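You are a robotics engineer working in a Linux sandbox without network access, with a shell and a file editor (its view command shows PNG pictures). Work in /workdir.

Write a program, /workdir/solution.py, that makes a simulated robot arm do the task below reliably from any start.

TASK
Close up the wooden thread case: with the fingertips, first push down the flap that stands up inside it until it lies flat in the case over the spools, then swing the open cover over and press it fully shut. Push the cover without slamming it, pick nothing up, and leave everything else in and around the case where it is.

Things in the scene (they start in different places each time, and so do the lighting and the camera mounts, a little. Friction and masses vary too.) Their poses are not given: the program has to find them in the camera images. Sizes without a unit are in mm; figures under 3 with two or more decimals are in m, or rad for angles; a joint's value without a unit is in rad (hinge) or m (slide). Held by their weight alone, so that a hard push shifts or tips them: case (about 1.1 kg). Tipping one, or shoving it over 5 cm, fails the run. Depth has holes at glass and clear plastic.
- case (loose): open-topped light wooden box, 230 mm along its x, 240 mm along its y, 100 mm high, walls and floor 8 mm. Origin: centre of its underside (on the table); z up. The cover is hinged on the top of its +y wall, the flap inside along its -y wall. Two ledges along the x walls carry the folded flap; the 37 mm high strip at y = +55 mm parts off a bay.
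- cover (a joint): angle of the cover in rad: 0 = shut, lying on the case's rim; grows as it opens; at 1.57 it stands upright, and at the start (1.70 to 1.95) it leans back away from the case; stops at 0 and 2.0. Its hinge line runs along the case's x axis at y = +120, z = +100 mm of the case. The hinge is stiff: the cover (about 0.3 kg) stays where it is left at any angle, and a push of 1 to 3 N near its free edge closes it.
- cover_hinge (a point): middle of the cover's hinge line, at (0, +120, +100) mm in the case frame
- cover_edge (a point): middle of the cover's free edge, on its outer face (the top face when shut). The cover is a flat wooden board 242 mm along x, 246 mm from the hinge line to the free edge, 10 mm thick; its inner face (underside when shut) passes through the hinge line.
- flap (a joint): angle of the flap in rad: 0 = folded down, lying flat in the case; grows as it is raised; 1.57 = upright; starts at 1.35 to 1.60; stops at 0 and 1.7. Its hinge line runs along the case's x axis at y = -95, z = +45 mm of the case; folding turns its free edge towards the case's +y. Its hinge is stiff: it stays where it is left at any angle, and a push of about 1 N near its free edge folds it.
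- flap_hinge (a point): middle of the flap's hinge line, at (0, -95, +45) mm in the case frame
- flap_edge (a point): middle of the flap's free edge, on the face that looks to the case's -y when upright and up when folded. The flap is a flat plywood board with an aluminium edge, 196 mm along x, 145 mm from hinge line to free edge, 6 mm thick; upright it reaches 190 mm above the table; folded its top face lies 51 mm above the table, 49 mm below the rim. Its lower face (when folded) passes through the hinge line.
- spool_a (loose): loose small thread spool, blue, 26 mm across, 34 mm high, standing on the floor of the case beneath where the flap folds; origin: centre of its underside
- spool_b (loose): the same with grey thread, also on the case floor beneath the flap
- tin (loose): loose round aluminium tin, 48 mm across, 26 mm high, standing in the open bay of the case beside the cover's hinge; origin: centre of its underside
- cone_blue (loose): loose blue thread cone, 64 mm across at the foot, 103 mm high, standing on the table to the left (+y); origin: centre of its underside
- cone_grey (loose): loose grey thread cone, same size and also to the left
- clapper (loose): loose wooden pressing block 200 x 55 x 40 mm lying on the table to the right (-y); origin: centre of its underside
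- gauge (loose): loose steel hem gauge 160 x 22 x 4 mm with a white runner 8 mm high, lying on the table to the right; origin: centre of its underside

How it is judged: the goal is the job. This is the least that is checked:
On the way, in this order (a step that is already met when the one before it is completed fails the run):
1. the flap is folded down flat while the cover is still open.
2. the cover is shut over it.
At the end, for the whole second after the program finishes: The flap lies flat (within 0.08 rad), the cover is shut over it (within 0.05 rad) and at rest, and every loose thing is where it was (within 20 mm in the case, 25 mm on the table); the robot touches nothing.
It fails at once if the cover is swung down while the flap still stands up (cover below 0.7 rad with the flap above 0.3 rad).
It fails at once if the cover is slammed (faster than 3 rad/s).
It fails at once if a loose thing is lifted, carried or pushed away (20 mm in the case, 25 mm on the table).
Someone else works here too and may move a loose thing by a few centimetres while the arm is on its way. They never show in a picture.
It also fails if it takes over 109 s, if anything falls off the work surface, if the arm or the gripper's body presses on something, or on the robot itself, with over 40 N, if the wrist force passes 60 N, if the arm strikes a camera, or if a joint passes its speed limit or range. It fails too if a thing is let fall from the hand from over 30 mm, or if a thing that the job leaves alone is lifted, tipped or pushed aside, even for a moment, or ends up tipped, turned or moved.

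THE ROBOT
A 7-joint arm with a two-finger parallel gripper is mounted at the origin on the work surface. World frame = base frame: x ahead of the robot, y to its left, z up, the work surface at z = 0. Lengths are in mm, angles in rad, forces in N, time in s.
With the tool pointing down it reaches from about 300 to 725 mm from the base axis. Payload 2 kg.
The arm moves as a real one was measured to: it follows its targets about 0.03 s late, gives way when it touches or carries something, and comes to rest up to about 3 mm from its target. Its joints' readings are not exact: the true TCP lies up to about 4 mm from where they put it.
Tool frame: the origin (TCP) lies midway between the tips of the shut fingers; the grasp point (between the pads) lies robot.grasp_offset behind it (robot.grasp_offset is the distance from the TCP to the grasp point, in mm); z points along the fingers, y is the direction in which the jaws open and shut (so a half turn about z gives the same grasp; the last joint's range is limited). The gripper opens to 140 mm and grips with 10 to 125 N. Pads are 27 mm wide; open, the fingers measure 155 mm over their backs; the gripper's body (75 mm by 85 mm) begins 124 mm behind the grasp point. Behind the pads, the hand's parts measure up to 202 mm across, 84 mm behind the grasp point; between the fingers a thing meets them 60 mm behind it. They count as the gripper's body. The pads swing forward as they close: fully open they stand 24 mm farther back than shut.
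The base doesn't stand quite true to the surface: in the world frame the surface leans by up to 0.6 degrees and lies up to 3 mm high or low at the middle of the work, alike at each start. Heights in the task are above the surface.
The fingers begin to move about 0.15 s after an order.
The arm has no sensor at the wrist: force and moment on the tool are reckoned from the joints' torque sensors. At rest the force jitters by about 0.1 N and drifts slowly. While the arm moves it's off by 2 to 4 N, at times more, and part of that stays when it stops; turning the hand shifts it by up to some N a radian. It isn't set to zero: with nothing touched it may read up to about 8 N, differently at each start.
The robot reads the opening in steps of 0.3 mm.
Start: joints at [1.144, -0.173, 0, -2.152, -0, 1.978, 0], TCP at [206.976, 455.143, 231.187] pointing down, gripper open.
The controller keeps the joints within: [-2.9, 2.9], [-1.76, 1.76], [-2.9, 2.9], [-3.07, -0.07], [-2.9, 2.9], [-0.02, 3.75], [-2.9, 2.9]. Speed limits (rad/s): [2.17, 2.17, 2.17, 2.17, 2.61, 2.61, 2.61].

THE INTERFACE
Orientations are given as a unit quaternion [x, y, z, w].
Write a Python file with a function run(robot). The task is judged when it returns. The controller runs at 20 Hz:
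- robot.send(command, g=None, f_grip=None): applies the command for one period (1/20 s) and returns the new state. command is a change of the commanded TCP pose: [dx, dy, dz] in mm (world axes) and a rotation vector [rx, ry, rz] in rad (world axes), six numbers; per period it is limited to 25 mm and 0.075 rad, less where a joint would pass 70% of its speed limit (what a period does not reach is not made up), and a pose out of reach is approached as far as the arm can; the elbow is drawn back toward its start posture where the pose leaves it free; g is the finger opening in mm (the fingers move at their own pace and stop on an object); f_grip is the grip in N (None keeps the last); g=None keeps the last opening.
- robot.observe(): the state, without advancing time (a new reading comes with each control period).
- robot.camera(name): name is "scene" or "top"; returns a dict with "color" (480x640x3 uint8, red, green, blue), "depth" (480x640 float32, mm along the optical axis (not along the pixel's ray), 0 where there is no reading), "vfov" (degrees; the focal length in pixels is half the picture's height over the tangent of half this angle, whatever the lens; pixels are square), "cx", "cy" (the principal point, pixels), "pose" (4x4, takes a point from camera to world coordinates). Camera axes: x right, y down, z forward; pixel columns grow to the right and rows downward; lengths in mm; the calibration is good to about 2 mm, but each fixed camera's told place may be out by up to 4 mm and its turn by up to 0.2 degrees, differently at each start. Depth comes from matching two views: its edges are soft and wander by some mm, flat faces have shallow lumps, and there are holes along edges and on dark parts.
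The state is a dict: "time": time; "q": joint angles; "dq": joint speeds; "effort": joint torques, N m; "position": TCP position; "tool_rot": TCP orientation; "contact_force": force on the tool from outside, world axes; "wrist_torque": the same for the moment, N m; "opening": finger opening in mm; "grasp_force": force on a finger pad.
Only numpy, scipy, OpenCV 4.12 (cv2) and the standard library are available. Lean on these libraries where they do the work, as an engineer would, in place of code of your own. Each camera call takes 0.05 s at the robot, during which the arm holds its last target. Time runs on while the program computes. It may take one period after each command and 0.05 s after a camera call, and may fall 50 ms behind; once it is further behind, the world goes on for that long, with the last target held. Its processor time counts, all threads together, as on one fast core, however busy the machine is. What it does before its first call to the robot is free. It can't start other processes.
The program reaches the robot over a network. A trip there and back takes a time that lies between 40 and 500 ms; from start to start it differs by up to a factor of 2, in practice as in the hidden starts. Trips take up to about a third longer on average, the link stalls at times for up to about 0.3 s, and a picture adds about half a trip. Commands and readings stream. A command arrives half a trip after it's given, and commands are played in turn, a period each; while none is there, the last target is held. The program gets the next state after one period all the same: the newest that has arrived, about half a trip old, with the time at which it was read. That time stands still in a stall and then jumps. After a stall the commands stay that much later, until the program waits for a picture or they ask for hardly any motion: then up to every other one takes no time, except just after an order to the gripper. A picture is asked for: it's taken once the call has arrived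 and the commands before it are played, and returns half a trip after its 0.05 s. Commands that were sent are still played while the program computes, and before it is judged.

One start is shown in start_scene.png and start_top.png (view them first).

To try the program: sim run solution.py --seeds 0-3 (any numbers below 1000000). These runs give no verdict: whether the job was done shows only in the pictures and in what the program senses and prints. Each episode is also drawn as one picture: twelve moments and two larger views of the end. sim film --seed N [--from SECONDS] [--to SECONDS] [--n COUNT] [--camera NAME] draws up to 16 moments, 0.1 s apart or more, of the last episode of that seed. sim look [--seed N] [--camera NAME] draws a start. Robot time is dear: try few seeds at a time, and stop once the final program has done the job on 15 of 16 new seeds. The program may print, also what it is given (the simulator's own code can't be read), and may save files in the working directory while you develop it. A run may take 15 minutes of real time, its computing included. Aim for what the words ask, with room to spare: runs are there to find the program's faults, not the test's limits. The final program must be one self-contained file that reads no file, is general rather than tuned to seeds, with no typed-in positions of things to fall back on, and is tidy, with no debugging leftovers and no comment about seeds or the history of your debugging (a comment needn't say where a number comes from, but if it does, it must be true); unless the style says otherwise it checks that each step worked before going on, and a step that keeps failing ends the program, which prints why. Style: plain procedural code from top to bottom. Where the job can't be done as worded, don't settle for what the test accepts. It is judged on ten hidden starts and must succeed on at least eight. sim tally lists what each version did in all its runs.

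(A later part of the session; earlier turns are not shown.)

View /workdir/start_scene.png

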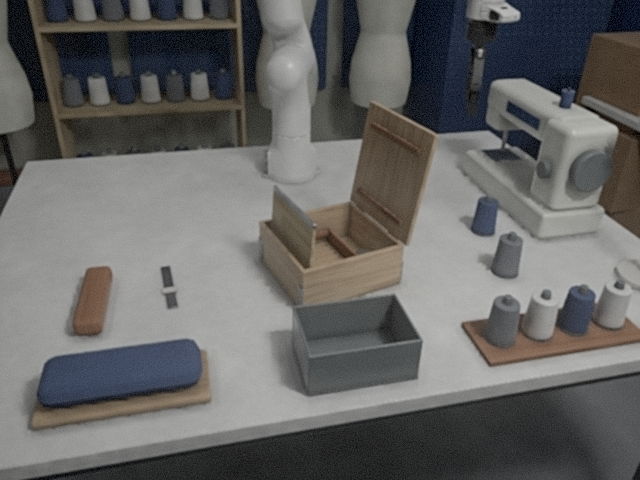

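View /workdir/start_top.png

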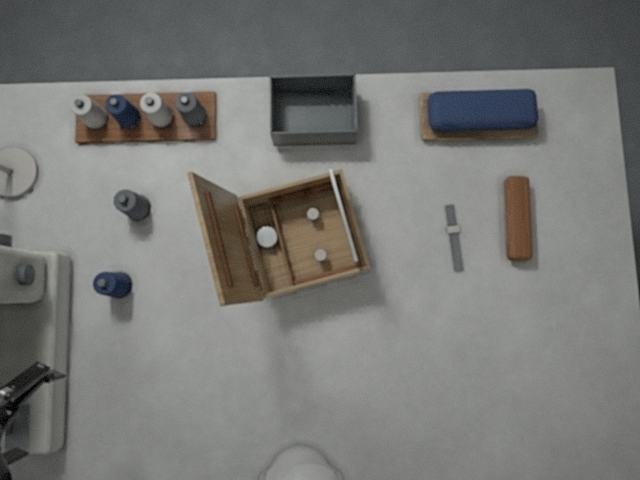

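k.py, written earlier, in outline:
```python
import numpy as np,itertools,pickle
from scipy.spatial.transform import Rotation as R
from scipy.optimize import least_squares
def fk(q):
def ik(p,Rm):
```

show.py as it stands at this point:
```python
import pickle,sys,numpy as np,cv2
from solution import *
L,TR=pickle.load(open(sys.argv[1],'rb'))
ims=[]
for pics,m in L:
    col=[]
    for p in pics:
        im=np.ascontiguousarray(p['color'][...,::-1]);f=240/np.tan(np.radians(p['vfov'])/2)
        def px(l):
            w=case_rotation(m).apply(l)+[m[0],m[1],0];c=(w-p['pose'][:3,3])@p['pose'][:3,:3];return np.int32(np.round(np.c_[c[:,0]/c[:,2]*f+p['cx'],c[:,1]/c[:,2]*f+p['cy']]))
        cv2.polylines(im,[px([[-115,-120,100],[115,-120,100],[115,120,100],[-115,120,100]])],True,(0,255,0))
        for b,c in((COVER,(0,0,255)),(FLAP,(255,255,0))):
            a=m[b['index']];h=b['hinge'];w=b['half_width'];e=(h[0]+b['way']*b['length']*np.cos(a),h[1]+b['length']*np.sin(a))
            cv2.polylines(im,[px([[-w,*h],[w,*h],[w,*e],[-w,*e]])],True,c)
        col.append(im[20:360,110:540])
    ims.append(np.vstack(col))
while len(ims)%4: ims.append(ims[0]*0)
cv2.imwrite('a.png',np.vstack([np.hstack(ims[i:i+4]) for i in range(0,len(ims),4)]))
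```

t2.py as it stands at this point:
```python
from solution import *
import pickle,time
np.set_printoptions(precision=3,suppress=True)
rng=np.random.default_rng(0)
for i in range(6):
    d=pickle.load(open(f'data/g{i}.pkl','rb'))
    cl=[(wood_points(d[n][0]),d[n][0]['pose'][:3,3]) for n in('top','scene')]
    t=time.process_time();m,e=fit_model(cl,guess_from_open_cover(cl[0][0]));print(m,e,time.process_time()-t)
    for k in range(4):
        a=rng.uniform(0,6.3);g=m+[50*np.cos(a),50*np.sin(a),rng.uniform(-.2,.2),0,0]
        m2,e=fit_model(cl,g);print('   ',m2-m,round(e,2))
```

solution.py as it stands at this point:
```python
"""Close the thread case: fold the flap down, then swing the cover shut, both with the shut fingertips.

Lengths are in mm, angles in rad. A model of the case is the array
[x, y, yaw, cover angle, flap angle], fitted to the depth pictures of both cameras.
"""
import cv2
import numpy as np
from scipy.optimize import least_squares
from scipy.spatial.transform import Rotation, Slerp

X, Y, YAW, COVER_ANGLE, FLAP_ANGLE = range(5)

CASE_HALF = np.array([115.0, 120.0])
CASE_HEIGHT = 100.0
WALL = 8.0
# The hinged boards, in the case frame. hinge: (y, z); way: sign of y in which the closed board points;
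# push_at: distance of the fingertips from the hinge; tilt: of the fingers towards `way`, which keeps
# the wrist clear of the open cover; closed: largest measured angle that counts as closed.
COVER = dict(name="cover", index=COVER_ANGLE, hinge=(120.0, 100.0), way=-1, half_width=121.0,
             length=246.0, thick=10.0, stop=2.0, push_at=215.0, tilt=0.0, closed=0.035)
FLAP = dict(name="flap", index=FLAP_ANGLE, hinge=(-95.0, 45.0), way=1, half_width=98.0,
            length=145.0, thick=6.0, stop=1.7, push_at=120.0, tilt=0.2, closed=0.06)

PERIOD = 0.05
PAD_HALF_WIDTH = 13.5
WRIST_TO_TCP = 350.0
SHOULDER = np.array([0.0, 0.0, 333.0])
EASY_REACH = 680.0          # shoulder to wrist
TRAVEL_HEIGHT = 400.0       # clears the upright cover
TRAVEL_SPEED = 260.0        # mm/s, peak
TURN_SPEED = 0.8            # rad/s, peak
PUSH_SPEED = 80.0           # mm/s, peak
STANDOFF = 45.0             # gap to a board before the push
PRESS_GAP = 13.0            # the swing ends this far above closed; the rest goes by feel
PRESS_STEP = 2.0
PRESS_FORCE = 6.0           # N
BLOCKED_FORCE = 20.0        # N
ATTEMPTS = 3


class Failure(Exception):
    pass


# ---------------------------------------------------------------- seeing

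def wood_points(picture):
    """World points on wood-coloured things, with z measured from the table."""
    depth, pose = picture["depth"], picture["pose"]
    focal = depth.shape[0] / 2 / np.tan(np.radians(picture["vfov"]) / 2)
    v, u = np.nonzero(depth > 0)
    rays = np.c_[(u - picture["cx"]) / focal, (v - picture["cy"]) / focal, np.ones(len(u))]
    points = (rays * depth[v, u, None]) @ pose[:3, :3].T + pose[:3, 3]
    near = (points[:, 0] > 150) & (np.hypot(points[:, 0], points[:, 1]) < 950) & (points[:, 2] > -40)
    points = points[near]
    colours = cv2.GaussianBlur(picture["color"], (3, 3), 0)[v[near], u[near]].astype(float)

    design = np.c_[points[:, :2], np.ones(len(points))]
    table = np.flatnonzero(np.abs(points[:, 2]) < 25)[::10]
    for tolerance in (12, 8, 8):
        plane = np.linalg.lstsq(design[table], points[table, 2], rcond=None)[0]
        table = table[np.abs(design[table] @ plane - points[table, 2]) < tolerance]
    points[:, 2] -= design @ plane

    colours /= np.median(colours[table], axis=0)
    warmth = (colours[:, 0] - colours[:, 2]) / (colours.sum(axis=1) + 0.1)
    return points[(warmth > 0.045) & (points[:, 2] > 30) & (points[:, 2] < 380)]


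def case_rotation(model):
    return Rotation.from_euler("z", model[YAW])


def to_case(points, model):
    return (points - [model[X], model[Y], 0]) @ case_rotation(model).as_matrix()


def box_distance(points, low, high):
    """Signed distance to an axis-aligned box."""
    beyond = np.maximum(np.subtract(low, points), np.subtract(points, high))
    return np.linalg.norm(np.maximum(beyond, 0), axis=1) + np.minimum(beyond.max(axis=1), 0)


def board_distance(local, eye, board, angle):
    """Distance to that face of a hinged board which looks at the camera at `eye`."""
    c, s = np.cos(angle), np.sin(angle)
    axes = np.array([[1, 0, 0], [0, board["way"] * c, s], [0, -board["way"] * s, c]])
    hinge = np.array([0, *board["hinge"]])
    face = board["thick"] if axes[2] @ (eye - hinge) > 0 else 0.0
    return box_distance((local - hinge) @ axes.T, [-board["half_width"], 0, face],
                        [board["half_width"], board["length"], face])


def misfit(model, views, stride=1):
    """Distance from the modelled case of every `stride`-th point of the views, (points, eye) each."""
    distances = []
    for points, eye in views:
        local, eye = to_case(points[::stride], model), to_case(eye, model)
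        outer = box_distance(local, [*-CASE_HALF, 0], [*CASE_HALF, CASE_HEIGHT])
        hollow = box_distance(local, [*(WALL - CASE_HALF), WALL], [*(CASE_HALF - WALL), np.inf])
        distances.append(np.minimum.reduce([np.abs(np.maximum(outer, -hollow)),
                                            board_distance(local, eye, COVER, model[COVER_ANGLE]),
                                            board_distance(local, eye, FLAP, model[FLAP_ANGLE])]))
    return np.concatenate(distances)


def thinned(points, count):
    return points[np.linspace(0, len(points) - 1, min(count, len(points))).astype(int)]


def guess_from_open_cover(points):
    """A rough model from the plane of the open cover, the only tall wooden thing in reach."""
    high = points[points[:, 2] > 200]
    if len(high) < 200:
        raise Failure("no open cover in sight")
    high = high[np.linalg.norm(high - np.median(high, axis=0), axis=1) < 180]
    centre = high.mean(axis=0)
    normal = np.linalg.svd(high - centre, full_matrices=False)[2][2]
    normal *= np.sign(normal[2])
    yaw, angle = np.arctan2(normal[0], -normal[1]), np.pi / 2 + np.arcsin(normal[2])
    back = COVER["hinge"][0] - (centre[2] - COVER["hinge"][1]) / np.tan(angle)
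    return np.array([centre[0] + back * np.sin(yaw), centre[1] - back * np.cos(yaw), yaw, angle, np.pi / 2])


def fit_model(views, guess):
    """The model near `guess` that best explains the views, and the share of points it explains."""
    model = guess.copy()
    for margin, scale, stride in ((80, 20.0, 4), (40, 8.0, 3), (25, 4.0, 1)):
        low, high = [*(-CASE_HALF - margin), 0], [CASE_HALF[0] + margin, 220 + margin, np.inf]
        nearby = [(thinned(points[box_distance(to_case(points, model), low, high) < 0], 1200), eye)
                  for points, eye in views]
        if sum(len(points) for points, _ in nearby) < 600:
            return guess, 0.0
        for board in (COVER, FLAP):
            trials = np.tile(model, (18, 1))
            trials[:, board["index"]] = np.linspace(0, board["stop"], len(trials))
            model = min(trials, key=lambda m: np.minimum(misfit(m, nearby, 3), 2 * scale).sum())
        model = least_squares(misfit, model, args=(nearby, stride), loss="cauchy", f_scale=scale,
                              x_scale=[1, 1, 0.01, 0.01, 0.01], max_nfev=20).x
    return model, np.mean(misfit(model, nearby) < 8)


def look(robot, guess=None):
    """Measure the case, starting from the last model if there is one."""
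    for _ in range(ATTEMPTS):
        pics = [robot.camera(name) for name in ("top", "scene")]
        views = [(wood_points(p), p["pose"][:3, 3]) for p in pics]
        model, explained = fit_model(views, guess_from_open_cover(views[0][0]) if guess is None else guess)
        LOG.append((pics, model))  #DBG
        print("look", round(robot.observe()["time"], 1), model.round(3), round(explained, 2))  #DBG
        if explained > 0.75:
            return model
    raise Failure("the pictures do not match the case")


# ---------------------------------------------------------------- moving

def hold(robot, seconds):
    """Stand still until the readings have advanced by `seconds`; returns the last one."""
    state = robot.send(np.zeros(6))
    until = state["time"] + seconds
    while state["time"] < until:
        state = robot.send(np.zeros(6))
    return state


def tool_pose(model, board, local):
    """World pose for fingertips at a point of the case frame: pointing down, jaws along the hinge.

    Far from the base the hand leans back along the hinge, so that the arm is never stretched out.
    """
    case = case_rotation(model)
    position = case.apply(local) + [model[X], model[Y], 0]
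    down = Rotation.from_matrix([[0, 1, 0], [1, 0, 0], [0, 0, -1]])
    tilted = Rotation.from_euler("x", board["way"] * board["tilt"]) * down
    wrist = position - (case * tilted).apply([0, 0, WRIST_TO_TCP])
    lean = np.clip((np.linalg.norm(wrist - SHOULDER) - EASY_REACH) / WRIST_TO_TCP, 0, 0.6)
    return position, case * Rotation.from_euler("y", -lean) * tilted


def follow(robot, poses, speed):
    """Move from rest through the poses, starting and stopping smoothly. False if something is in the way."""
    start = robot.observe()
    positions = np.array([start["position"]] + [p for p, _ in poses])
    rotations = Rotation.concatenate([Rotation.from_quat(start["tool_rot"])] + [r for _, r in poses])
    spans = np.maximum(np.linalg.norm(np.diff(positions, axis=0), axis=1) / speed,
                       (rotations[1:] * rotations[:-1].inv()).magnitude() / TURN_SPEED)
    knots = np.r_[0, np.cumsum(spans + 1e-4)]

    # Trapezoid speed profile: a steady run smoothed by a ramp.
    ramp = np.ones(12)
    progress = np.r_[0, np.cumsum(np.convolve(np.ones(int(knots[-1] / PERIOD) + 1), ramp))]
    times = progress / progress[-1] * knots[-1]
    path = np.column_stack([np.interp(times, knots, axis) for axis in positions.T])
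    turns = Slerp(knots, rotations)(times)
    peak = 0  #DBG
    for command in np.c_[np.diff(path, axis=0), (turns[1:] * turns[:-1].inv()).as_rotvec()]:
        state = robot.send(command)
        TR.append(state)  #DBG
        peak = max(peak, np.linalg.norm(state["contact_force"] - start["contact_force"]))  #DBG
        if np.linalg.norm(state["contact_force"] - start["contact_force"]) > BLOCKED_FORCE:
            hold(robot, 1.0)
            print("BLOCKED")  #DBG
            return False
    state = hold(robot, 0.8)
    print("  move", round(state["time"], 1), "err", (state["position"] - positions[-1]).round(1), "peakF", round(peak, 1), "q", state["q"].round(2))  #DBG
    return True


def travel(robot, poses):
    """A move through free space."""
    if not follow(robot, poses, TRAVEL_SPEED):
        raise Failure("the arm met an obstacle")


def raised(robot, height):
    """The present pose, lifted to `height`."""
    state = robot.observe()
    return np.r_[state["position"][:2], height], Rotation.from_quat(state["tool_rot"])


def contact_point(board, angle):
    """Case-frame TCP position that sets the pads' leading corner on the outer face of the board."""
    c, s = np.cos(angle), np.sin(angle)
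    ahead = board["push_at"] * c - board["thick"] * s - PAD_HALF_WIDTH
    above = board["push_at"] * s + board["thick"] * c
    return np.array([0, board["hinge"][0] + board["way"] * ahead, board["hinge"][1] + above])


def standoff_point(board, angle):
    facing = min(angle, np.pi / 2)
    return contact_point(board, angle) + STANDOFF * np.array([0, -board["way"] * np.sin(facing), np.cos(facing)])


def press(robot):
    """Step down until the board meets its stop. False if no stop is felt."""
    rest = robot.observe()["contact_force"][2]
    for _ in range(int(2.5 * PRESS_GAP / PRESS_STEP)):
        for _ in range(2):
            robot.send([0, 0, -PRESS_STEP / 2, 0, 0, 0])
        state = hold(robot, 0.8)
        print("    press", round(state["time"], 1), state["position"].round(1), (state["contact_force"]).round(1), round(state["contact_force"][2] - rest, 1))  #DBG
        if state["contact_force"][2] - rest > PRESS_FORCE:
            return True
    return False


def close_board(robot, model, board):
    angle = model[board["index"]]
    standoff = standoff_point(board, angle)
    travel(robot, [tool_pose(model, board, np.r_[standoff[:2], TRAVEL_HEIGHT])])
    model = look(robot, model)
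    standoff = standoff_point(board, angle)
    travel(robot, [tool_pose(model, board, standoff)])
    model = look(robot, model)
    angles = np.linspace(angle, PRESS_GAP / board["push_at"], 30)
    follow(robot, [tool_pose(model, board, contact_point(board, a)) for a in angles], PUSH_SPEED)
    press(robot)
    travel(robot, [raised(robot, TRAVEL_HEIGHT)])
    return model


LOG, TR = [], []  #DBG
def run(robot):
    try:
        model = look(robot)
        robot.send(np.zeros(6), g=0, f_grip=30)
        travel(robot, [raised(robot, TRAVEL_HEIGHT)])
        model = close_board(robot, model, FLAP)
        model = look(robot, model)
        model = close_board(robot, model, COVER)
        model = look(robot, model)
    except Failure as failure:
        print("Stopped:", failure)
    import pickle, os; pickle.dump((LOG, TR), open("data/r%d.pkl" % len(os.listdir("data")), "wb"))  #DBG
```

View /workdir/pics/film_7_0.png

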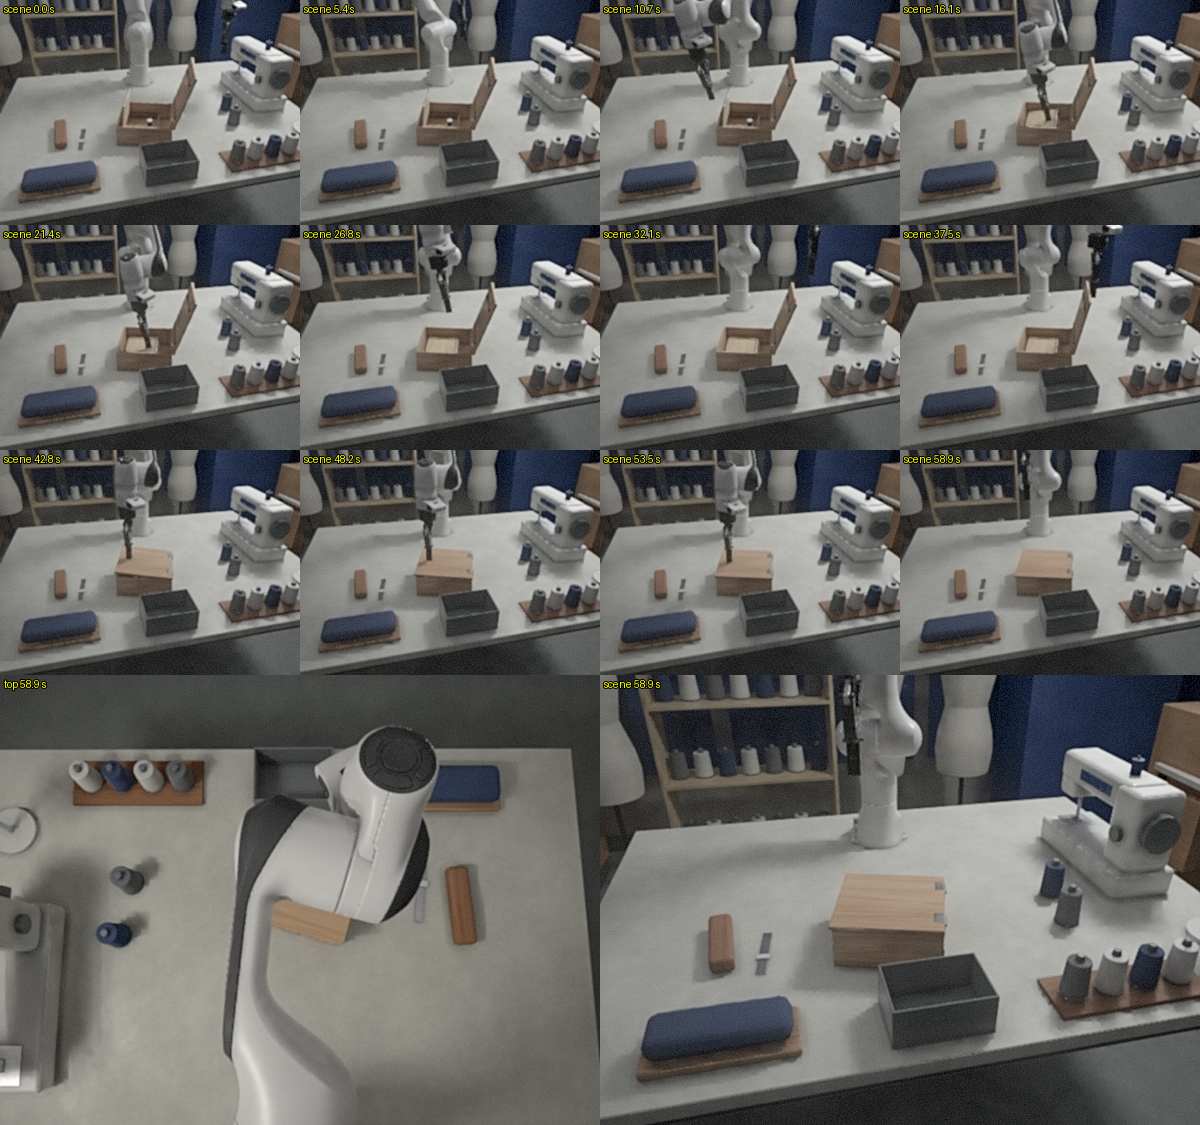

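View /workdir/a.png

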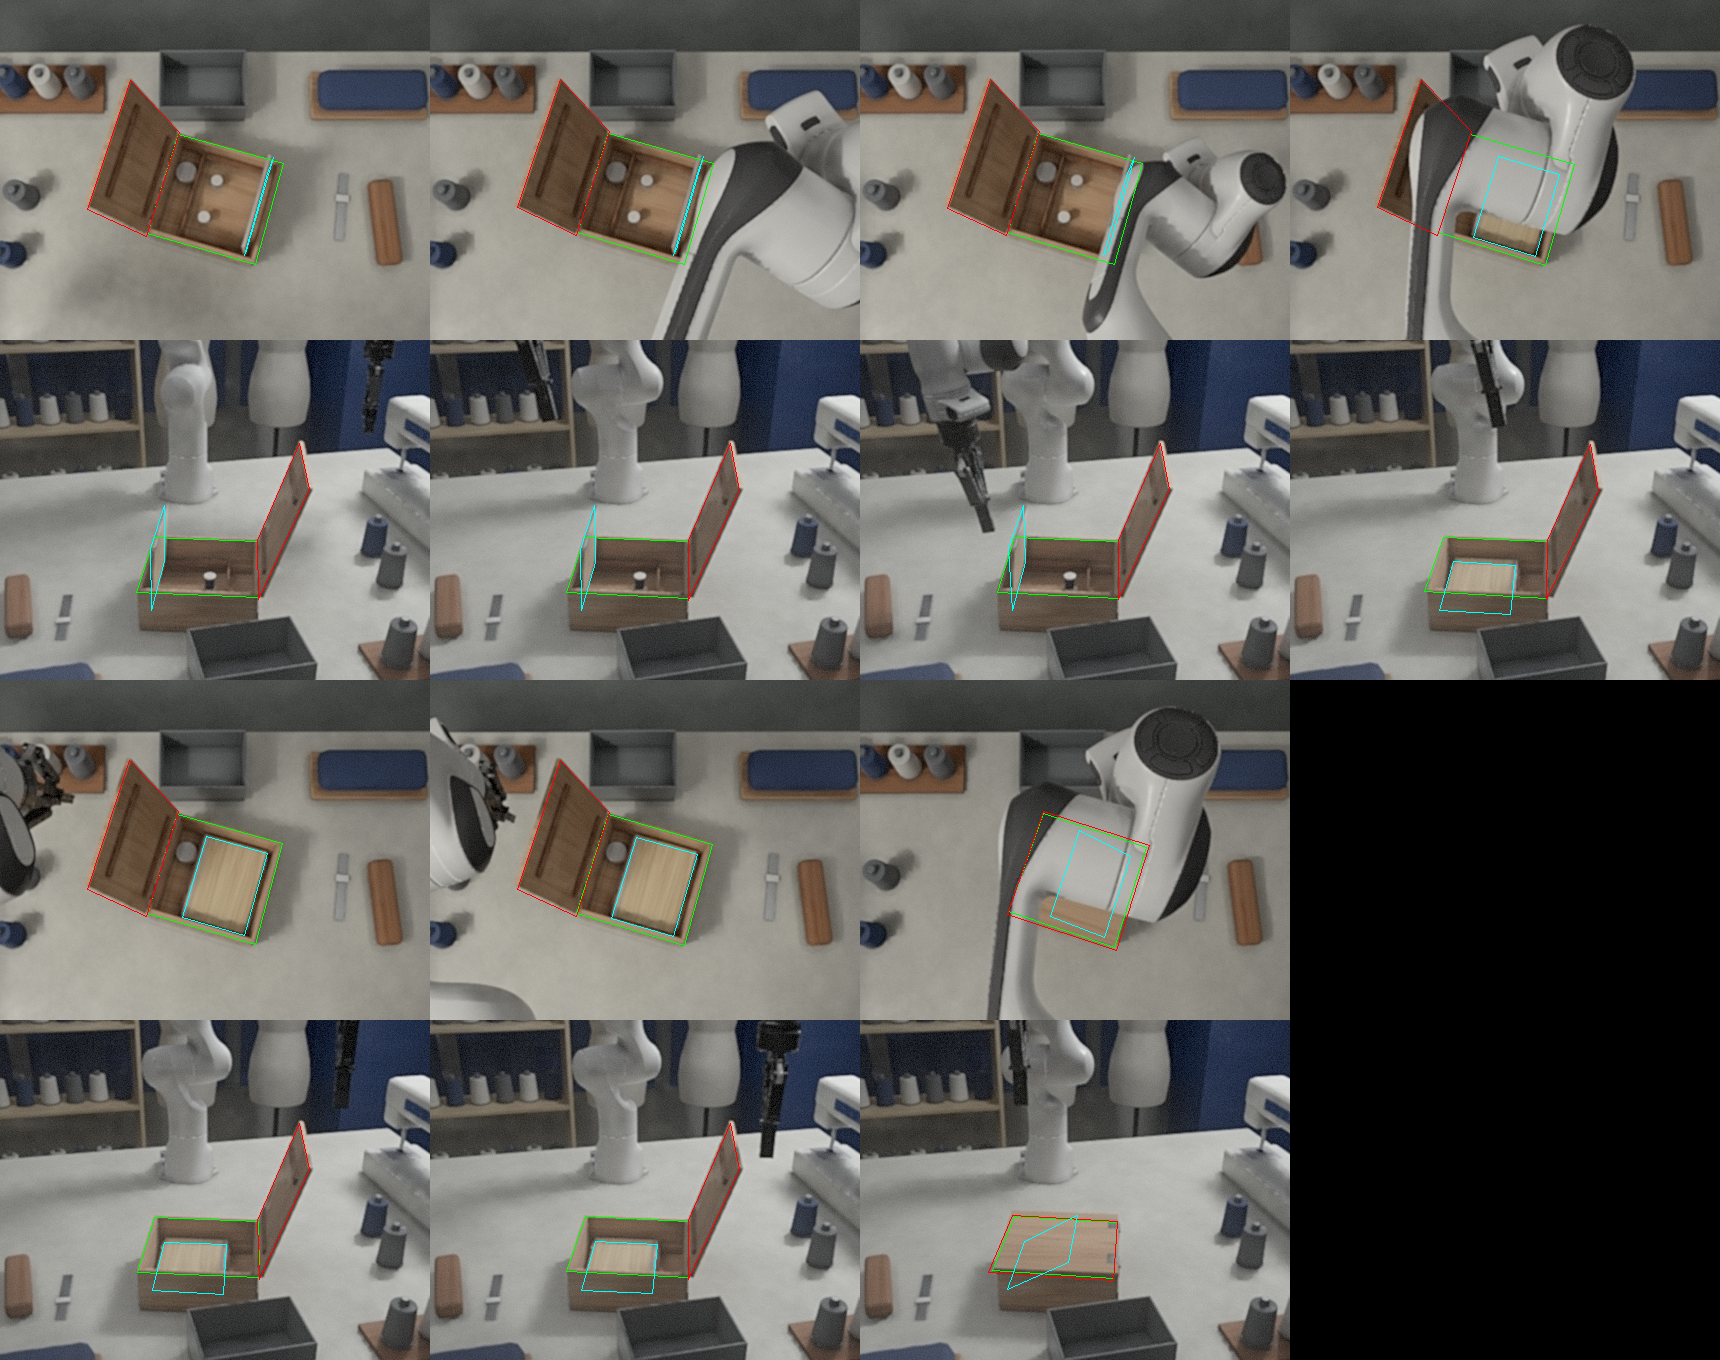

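```bash
cd /workdir; python3 - <<'E'
s=open('solution.py').read()
a=s.index('# The hinged boards');b=s.index('# ---------------------------------------------------------------- seeing')
s=s[:a]+'''# The hinged boards, in the case frame.
#   hinge: (y, z) of the hinge line          way: sign of y in which the closed board points
#   stop: widest possible angle              start: widest angle at the start
#   push_at: fingertips' distance from the hinge
#   tilt: of the fingers towards `way`; at the flap it keeps the wrist clear of the open cover
#   closed: largest measured angle that counts as closed
FLAP = dict(name="flap", index=FLAP_ANGLE, hinge=(-95.0, 45.0), way=1, half_width=98.0, length=145.0,
            thick=6.0, stop=1.7, start=1.60, push_at=120.0, tilt=0.2, closed=0.06)
COVER = dict(name="cover", index=COVER_ANGLE, hinge=(120.0, 100.0), way=-1, half_width=121.0, length=246.0,
             thick=10.0, stop=2.0, start=1.95, push_at=220.0, tilt=0.0, closed=0.035)

PERIOD = 0.05
SETTLE_TIME = 0.8           # s; longer than a trip over the network
PAD_HALF_WIDTH = 13.5
WRIST_TO_TCP = 350.0
SHOULDER = np.array([0.0, 0.0, 333.0])
EASY_REACH = 680.0          # shoulder to wrist; beyond it the hand leans
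TRAVEL_HEIGHT = 400.0       # clears the upright cover
TRAVEL_SPEED = 260.0        # mm/s
TURN_SPEED = 0.8            # rad/s
PUSH_SPEED = 80.0           # mm/s; turns the cover at under 0.4 rad/s
STANDOFF = 45.0             # gap to a board before the push
PRESS_GAP = 13.0            # the swing ends this far above closed; the rest goes by feel
PRESS_STEP = 3.0
PRESS_STEPS = 11
PRESS_FORCE = 6.0           # N
BLOCKED_FORCE = 25.0        # N
ATTEMPTS = 3
LAST_ATTEMPT_TIME = 72.0    # s; a later attempt might not end within the time allowed


'''+s[b:]
s=s.replace('raise Failure','raise RuntimeError')
a=s.index('def hold');b=s.index('def tool_pose')
s=s[:a]+'''def settle(robot):
    """Wait until the commands sent have been played and the arm is still; returns the state."""
    state = robot.send(np.zeros(6))
    began = state["time"]
    while state["time"] < began + SETTLE_TIME or (np.abs(state["dq"]).max() > 0.03 and state["time"] < began + 2):
        state = robot.send(np.zeros(6))
    return state


'''+s[b:]
s=s.replace('hold(robot, 1.0)','settle(robot)')
s=s.replace('''    state = hold(robot, 0.8)
    print("  move"''','''    state = settle(robot)
    print("  move"''')
s=s.replace('''q", state["q"].round(2))  #DBG
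    return True''','''q", state["q"].round(2))  #DBG
    return np.linalg.norm(state["position"] - positions[-1]) < 15''')
s=s.replace("False if something is in the way.","False if it doesn't get there.")
s=s[:s.index('def travel')]+'''def travel(robot, pose):
    """A straight move through free space."""
    if not follow(robot, [pose], TRAVEL_SPEED):
        raise RuntimeError(f"the arm could not get to {pose[0].round()}")


# ---------------------------------------------------------------- the job

def contact_point(board, angle):
    """Case-frame TCP position that sets the pads' leading corner on the outer face of the board."""
    c, s = np.cos(angle), np.sin(angle)
    ahead = board["push_at"] * c - board["thick"] * s - PAD_HALF_WIDTH
    above = board["push_at"] * s + board["thick"] * c
    return np.array([0, board["hinge"][0] + board["way"] * ahead, board["hinge"][1] + above])


def standoff_pose(model, board, height=None):
    """The pose behind the open board from which it is pushed, or the pose above it at `height`."""
    x, y, z = contact_point(board, board["start"])
    return tool_pose(model, board, [x, y - board["way"] * STANDOFF, z if height is None else height])


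def shut_fingers_and_rise(robot):
    state = robot.send(np.zeros(6), g=0, f_grip=30)
    travel(robot, (np.r_[state["position"][:2], TRAVEL_HEIGHT], Rotation.from_quat(state["tool_rot"])))
    for _ in range(ATTEMPTS):
        if robot.observe()["opening"] < 5:
            return
        settle(robot)
    raise RuntimeError("the fingers do not shut")


def press(robot):
    """Step down until the board meets its stop, then let go. False if no stop is felt."""
    free = robot.observe()["contact_force"][2]
    for _ in range(PRESS_STEPS):
        for _ in range(3):
            robot.send([0, 0, -PRESS_STEP / 3, 0, 0, 0])
        felt = settle(robot)["contact_force"][2] - free > PRESS_FORCE
        st = robot.observe(); print("    press", round(st["time"], 1), st["position"][2].round(1), round(st["contact_force"][2] - free, 1))  #DBG
        if felt:
            break
    for _ in range(8):
        robot.send([0, 0, 2.0, 0, 0, 0])
    settle(robot)
    return felt


def push_board(robot, model, board):
    """One push along the board's whole arc. Returns the model and whether the board's stop was felt."""
    # The case may be moved while the arm is on its way: measure it again before each approach.
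    travel(robot, standoff_pose(model, board, TRAVEL_HEIGHT))
    model = look(robot, model)
    travel(robot, standoff_pose(model, board))
    model = look(robot, model)

    angles = np.linspace(board["start"], PRESS_GAP / board["push_at"], 40)
    arc = [tool_pose(model, board, contact_point(board, angle)) for angle in angles]
    felt = follow(robot, [standoff_pose(model, board)] + arc, PUSH_SPEED) and press(robot)

    x, y, _ = to_case(robot.observe()["position"], model)
    travel(robot, tool_pose(model, board, [x, y, TRAVEL_HEIGHT]))
    return model, felt


def close_board(robot, model, board):
    """Push the board until it is both felt and seen to be closed; returns the latest model."""
    for _ in range(ATTEMPTS):
        model, felt = push_board(robot, model, board)
        # From behind the cover's hinge the arm hides the case from neither camera.
        travel(robot, standoff_pose(model, COVER, TRAVEL_HEIGHT))
        model = look(robot, model)
        angle = model[board["index"]]
        print(f"{board['name']}: stop {'felt' if felt else 'not felt'}, seen at {angle:.3f} rad")
        if felt and angle < board["closed"]:
            return model
        if robot.observe()["time"] > LAST_ATTEMPT_TIME:
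            raise RuntimeError(f"the {board['name']} is not closed and there is no time for another push")
    raise RuntimeError(f"the {board['name']} is not closed after {ATTEMPTS} pushes")


LOG, TR = [], []  #DBG
np.set_printoptions(suppress=True)  #DBG
def run(robot):
    try:
        model = look(robot)
        shut_fingers_and_rise(robot)
        model = close_board(robot, model, FLAP)
        close_board(robot, model, COVER)
        print("The case is closed.")
    except RuntimeError as reason:
        print("Stopped:", reason)
    import pickle, os; pickle.dump((LOG, TR), open("data/r%d.pkl" % len(os.listdir("data")), "wb"))  #DBG
'''
open('solution.py','w').write(s)
E
cat > k2.py <<'E'
from solution import *
import itertools,pickle
from k import ik,fk
for b in (FLAP,COVER):
  for name,f in (('hover',lambda m:standoff_pose(m,b,400)),('standoff',lambda m:standoff_pose(m,b)),('up',lambda m:tool_pose(m,b,contact_point(b,1.57))),('mid',lambda m:tool_pose(m,b,contact_point(b,.8))),('end',lambda m:tool_pose(m,b,contact_point(b,0))),('raised',lambda m:tool_pose(m,b,[0,contact_point(b,0)[1],400]))):
    Q=[];E=[];Y=[]
    for x,y,a in itertools.product((490,630),(-120,110),(-.4,.4)):
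        m=np.array([x,y,a,0,0]);p,r=f(m);q,e=ik(p,r.as_matrix());Q.append(q);E.append(e)
        T5=fk(q)[4];Y.append(to_case(T5[:3,3]+130*T5[:3,1],m))
    print(b['name'],name,np.min(Q,0),np.max(Q,0),round(max(E),1),np.max(Y,0)[1].round(),np.min(Y,0)[2].round())
for i in range(6):
    P=wood_points(pickle.load(open(f'data/g{i}.pkl','rb'))['top'][0]);h=P[P[:,2]>200];print(len(h),(np.linalg.norm(h-np.median(h,0),axis=1)>180).sum())
E
python3 k2.py; sim run solution.py --seeds 2-3
```

```text
[[  0.41   0.91  -0.   207.01]
 [  0.91  -0.41  -0.   455.21]
 [ -0.     0.    -1.   581.68]
 [  0.     0.     0.     1.  ]] 350.4977165258765
[[ 1. -0.  0.]
 [ 0.  1. -0.]
 [-0.  0.  1.]]
flap hover [-0.7  -0.43 -0.   -1.99  0.19  1.48 -2.69] [-0.19  0.44  0.   -1.1   0.62  1.83 -1.36] 0.0 -78.0 750.0
flap standoff [-0.68 -0.37 -0.   -2.54  0.15  1.84 -2.74] [-0.17  0.57  0.   -1.38  0.46  2.19 -1.47] 0.0 -79.0 532.0
flap up [-0.58 -0.34 -0.   -2.52  0.13  1.87 -2.62] [-0.08  0.49  0.   -1.48  0.37  2.22 -1.39] 0.0 -30.0 531.0
flap mid [-0.41 -0.2  -0.   -2.47  0.16  1.98 -2.42] [ 0.08  0.43  0.   -1.61  0.25  2.35 -1.26] 0.0 54.0 498.0
flap end [-0.31  0.02 -0.   -2.48  0.18  2.07 -2.41] [ 0.17  0.52  0.   -1.68  0.32  2.58 -1.24] 0.0 95.0 413.0
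flap raised [-0.37 -0.26 -0.   -1.85  0.09  1.38 -2.38] [ 0.14  0.13  0.   -1.43  0.36  1.84 -1.06] 0.0 95.0 731.0
cover hover [ 0.24 -0.45 -0.   -1.98 -0.53  1.53 -1.73] [ 0.75  0.59  0.   -0.9   0.    2.02 -0.45] 0.0 412.0 601.0
cover standoff [ 0.22 -0.49 -0.   -2.27 -0.53  1.76 -1.73] [ 0.75  0.53  0.   -1.21 -0.    2.09 -0.38] 0.0 412.0 515.0
cover up [ 0.02 -0.4  -0.   -2.14 -0.28  1.71 -1.95] [ 0.51  0.28  0.   -1.46 -0.    1.97 -0.64] 0.0 297.0 596.0
cover mid [-0.26 -0.2  -0.   -2.1  -0.02  1.85 -2.23] [ 0.2   0.21  0.   -1.62  0.05  1.89 -0.97] 0.0 145.0 609.0
cover end [-0.41 -0.16 -0.   -2.47 -0.    2.11 -2.33] [ 0.07  0.46  0.   -1.65  0.05  2.31 -1.1 ] 0.0 69.0 460.0
cover raised [-0.42 -0.29 -0.   -1.84 -0.07  1.54 -2.43] [ 0.09  0.15  0.   -1.44  0.27  1.88 -1.08] 0.0 69.0 721.0
5040 7
4747 0
4748 0
4862 7
4611 8
4559 0
seed 2: ran (63.94 s, 1.56 s of it while the program computed)
  peaks (forces smoothed over 0.04 s; joint_speed as a share of its limit): {'wrist_N': 6.63, 'joint_speed': 0.37}
  printed:
    look 1.1 [541.29  -73.813  -0.244   1.915   1.486] 0.93
      move 3.3 err [ 0.2  0.5 -0.3] peakF 5.2 q [ 1.14 -0.16 -0.   -1.71 -0.    1.54  0.  ]
      move 8.8 err [ 0.6 -0.8  0.7] peakF 4.9 q [-0.12 -0.01 -0.44 -1.55  0.2   1.54 -1.89]
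    look 10.0 [541.358 -73.67   -0.251   1.911   1.486] 0.94
      move 13.6 err [ 0.2  1.1 -0.8] peakF 4.0 q [-0.43  0.09 -0.11 -2.02  0.23  2.04 -1.98]
    look 14.9 [541.853 -74.144  -0.246   1.914   1.506] 0.92
      move 19.2 err [-0.9 -0.8  1.1] peakF 4.1 q [-0.28  0.16  0.07 -2.22  0.26  2.37 -1.73]
        press 20.2 61.7 -2.2
        press 21.2 58.8 -0.3
        press 22.2 55.8 -0.1
        press 23.3 52.8 2.4
        press 24.3 50.4 6.1
      move 28.3 err [-0.2  0.2 -0.7] peakF 4.0 q [-0.26 -0.03  0.01 -1.58  0.2   1.55 -1.57]
      move 30.9 err [ 0.4 -0.5 -0.2] peakF 5.4 q [ 0.17  0.05  0.2  -1.52 -0.15  1.76 -0.93]
    look 32.4 [537.261 -72.055  -0.246   1.911  -0.01 ] 0.94
    flap: stop felt, seen at -0.010 rad
      move 34.7 err [ 0.4  0.1 -0.1] peakF 1.1 q [ 0.29  0.05  0.08 -1.52 -0.13  1.75 -0.94]
    look 35.9 [537.258 -72.505  -0.243   1.914  -0.005] 0.94
      move 37.8 err [-0.9 -0.3  0. ] peakF 4.6 q [ 0.3   0.15  0.03 -1.61 -0.05  1.81 -0.99]
    look 39.1 [541.619 -73.939  -0.245   1.913  -0.001] 0.94
      move 46.5 err [-0.8  0.2  1.1] peakF 6.8 q [-0.21  0.06 -0.08 -2.17  0.01  2.23 -1.62]
        press 47.5 120.7 -0.1
        press 48.5 117.8 0.0
        press 49.5 114.8 -2.3
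        press 50.5 111.8 0.8
        press 51.5 108.8 -0.1
        press 52.5 106.5 2.1
        press 53.5 106.4 7.0
      move 57.3 err [ 0.3 -0.  -0.6] peakF 3.4 q [-0.29 -0.04 -0.   -1.57  0.    1.55 -1.62]
      move 61.3 err [ 0.  -1.1 -0.1] peakF 5.0 q [ 0.24  0.05  0.13 -1.52 -0.14  1.76 -0.94]
    look 62.5 [541.286 -76.419  -0.264  -0.006   0.902] 0.99
    cover: stop felt, seen at -0.006 rad
    The case is closed.
seed 3: ran (63.53 s, 1.23 s of it while the program computed)
  peaks (forces smoothed over 0.04 s; joint_speed as a share of its limit): {'wrist_N': 7.26, 'joint_speed': 0.47}
  printed:
    look 0.9 [526.737 -86.235   0.058   1.935   1.352] 0.94
      move 3.1 err [ 0.2  0.5 -0.2] peakF 6.6 q [ 1.14 -0.16 -0.   -1.71 -0.    1.54  0.  ]
      move 8.7 err [ 1.1 -0.1  0.4] peakF 4.9 q [-0.15  0.08 -0.47 -1.48  0.32  1.57 -2.27]
    look 9.8 [526.176 -85.163   0.052   1.932   1.361] 0.93
      move 13.4 err [-0.2  0.4 -0.6] peakF 4.5 q [-0.45  0.25 -0.08 -1.79  0.2   1.92 -2.23]
    look 14.4 [526.315 -86.111   0.057   1.935   1.377] 0.93
      move 18.7 err [-0.9 -0.9  1.2] peakF 6.1 q [-0.31  0.16  0.07 -2.2   0.23  2.29 -2.03]
        press 19.8 61.7 0.7
        press 20.8 58.8 -0.5
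        press 21.8 55.8 1.6
        press 22.9 52.8 2.0
        press 23.9 50.3 1.7
        press 24.9 50.1 6.1
      move 28.9 err [ 0.2  0.1 -0.6] peakF 4.5 q [-0.29 -0.02  0.01 -1.55  0.2   1.48 -1.89]
      move 32.5 err [-0.2  0.1  0.1] peakF 5.3 q [ 0.2  -0.04  0.14 -1.57  0.    1.54 -1.29]
    look 33.5 [526.138 -86.446   0.056   1.938  -0.008] 0.95
    flap: stop felt, seen at -0.008 rad
      move 35.0 err [-0.1 -0.  -0.2] peakF 0.8 q [ 0.26 -0.04  0.08 -1.57 -0.    1.54 -1.28]
    look 36.0 [525.364 -86.216   0.058   1.937  -0.007] 0.94
      move 37.8 err [ 0.6 -0.6  0.3] peakF 3.7 q [ 0.3  -0.06  0.05 -1.85 -0.    1.78 -1.28]
    look 38.8 [526.024 -85.622   0.06    1.933  -0.014] 0.96
      move 46.1 err [-1.1 -0.3  0.5] peakF 6.7 q [-0.23  0.1  -0.08 -2.12  0.01  2.22 -1.95]
        press 47.1 120.1 1.7
        press 48.1 117.2 1.4
        press 49.1 114.2 2.0
        press 50.2 111.2 1.9
        press 51.2 108.2 1.2
        press 52.2 106.4 2.7
        press 53.2 106.3 7.6
      move 57.0 err [ 0.  -1.  -0.5] peakF 6.5 q [-0.31 -0.03 -0.01 -1.57  0.01  1.58 -1.95]
      move 61.0 err [0.1 0.9 0.2] peakF 5.7 q [ 0.2  -0.04  0.14 -1.57  0.01  1.54 -1.29]
    look 62.1 [526.341 -88.113   0.054  -0.005   0.408] 0.98
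    cover: stop felt, seen at -0.005 rad
    The case is closed.
seed 2 drawn, picture: /workdir/pics/film_9_2.png
seed 3 drawn, picture: /workdir/pics/film_9_3.png
2 run
```

View /workdir/pics/film_9_3.png

```bash
cd /workdir; sim film --seed 3 --from 14.5 --to 25 --n 12;  sim film --seed 3 --from 39 --to 46 --n 12; ls data; python3 show.py data/r8.pkl
cat > tr.py <<'E'
import pickle,sys,numpy as np
from solution import *
L,TR=pickle.load(open(sys.argv[1],'rb'));m=L[-2][1]
for s in TR[::5]:
    if float(sys.argv[2])<s['time']<float(sys.argv[3]): print(round(s['time'],2),to_case(s['position'],m).round(0),(s['contact_force']@case_rotation(m).as_matrix()).round(1))
E
python3 tr.py data/r8.pkl 38.8 46
```

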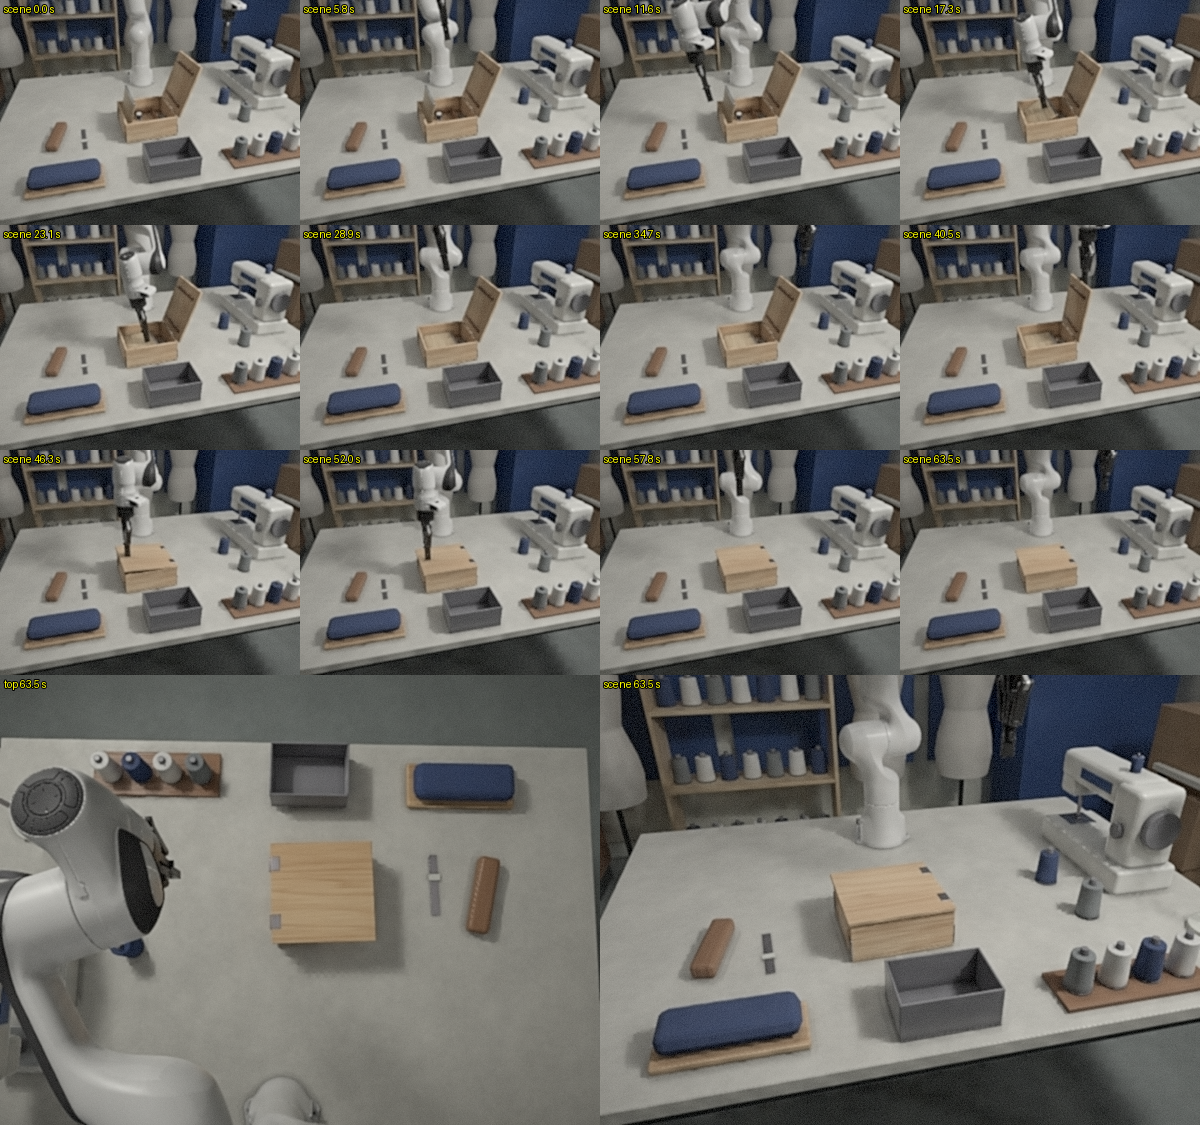

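```text
picture: /workdir/pics/part_0_3.png
picture: /workdir/pics/part_1_3.png
g0.pkl
g1.pkl
g2.pkl
g3.pkl
g4.pkl
g5.pkl
r6.pkl
r7.pkl
r8.pkl
39.39 [ -6. 269. 301.] [ 0.6 -0.1 -2. ]
39.65 [ -4. 269. 301.] [ 0.1 -1.3 -3.3]
39.89 [  1. 263. 301.] [-0.3  0.4 -5. ]
40.14 [  1. 244. 301.] [ 1.8 -1.7 -3.9]
40.38 [  1. 225. 301.] [ 1.1  1.2 -6.6]
40.63 [  1. 209. 307.] [-1.7  3.9 -5.9]
40.89 [  1. 189. 313.] [-1.4  3.4 -6.4]
41.13 [  1. 170. 317.] [-0.8  1.8 -6.3]
41.37 [  0. 152. 319.] [ 0.1  2.1 -7.8]
41.63 [  0. 131. 320.] [ 1.2  2.3 -6.2]
41.9 [  0. 110. 319.] [-1.4  3.3 -3.9]
42.14 [  0.  91. 317.] [ 0.2  1.3 -3.4]
42.38 [ -0.  72. 312.] [ 1.3  3.7 -1.5]
42.64 [ -0.  52. 305.] [ 1.3  1.  -1.4]
42.88 [ -0.  34. 298.] [-0.   0.3 -1.3]
43.12 [ -0.  18. 288.] [-1.   0.2 -1. ]
43.39 [ -0.   0. 276.] [0.6 2.6 1.1]
43.64 [ -0. -15. 263.] [ 0.1 -0.4 -2.4]
43.8 [ -0. -25. 254.] [ 0.7 -0.3 -0.4]
44.15 [ -1. -39. 237.] [ 0.5 -0.5 -3.9]
44.39 [ -1. -49. 224.] [-1.2 -0.6 -2.7]
44.64 [ -1. -60. 208.] [-0.4  1.7 -0.5]
44.89 [ -1. -69. 189.] [-1.4 -1.3 -1.1]
45.13 [ -1. -76. 171.] [-0.   0.2 -2.4]
45.37 [ -1. -82. 153.] [ 0.1  0.7 -3.2]
```

View /workdir/pics/part_0_3.png

View /workdir/pics/part_1_3.png

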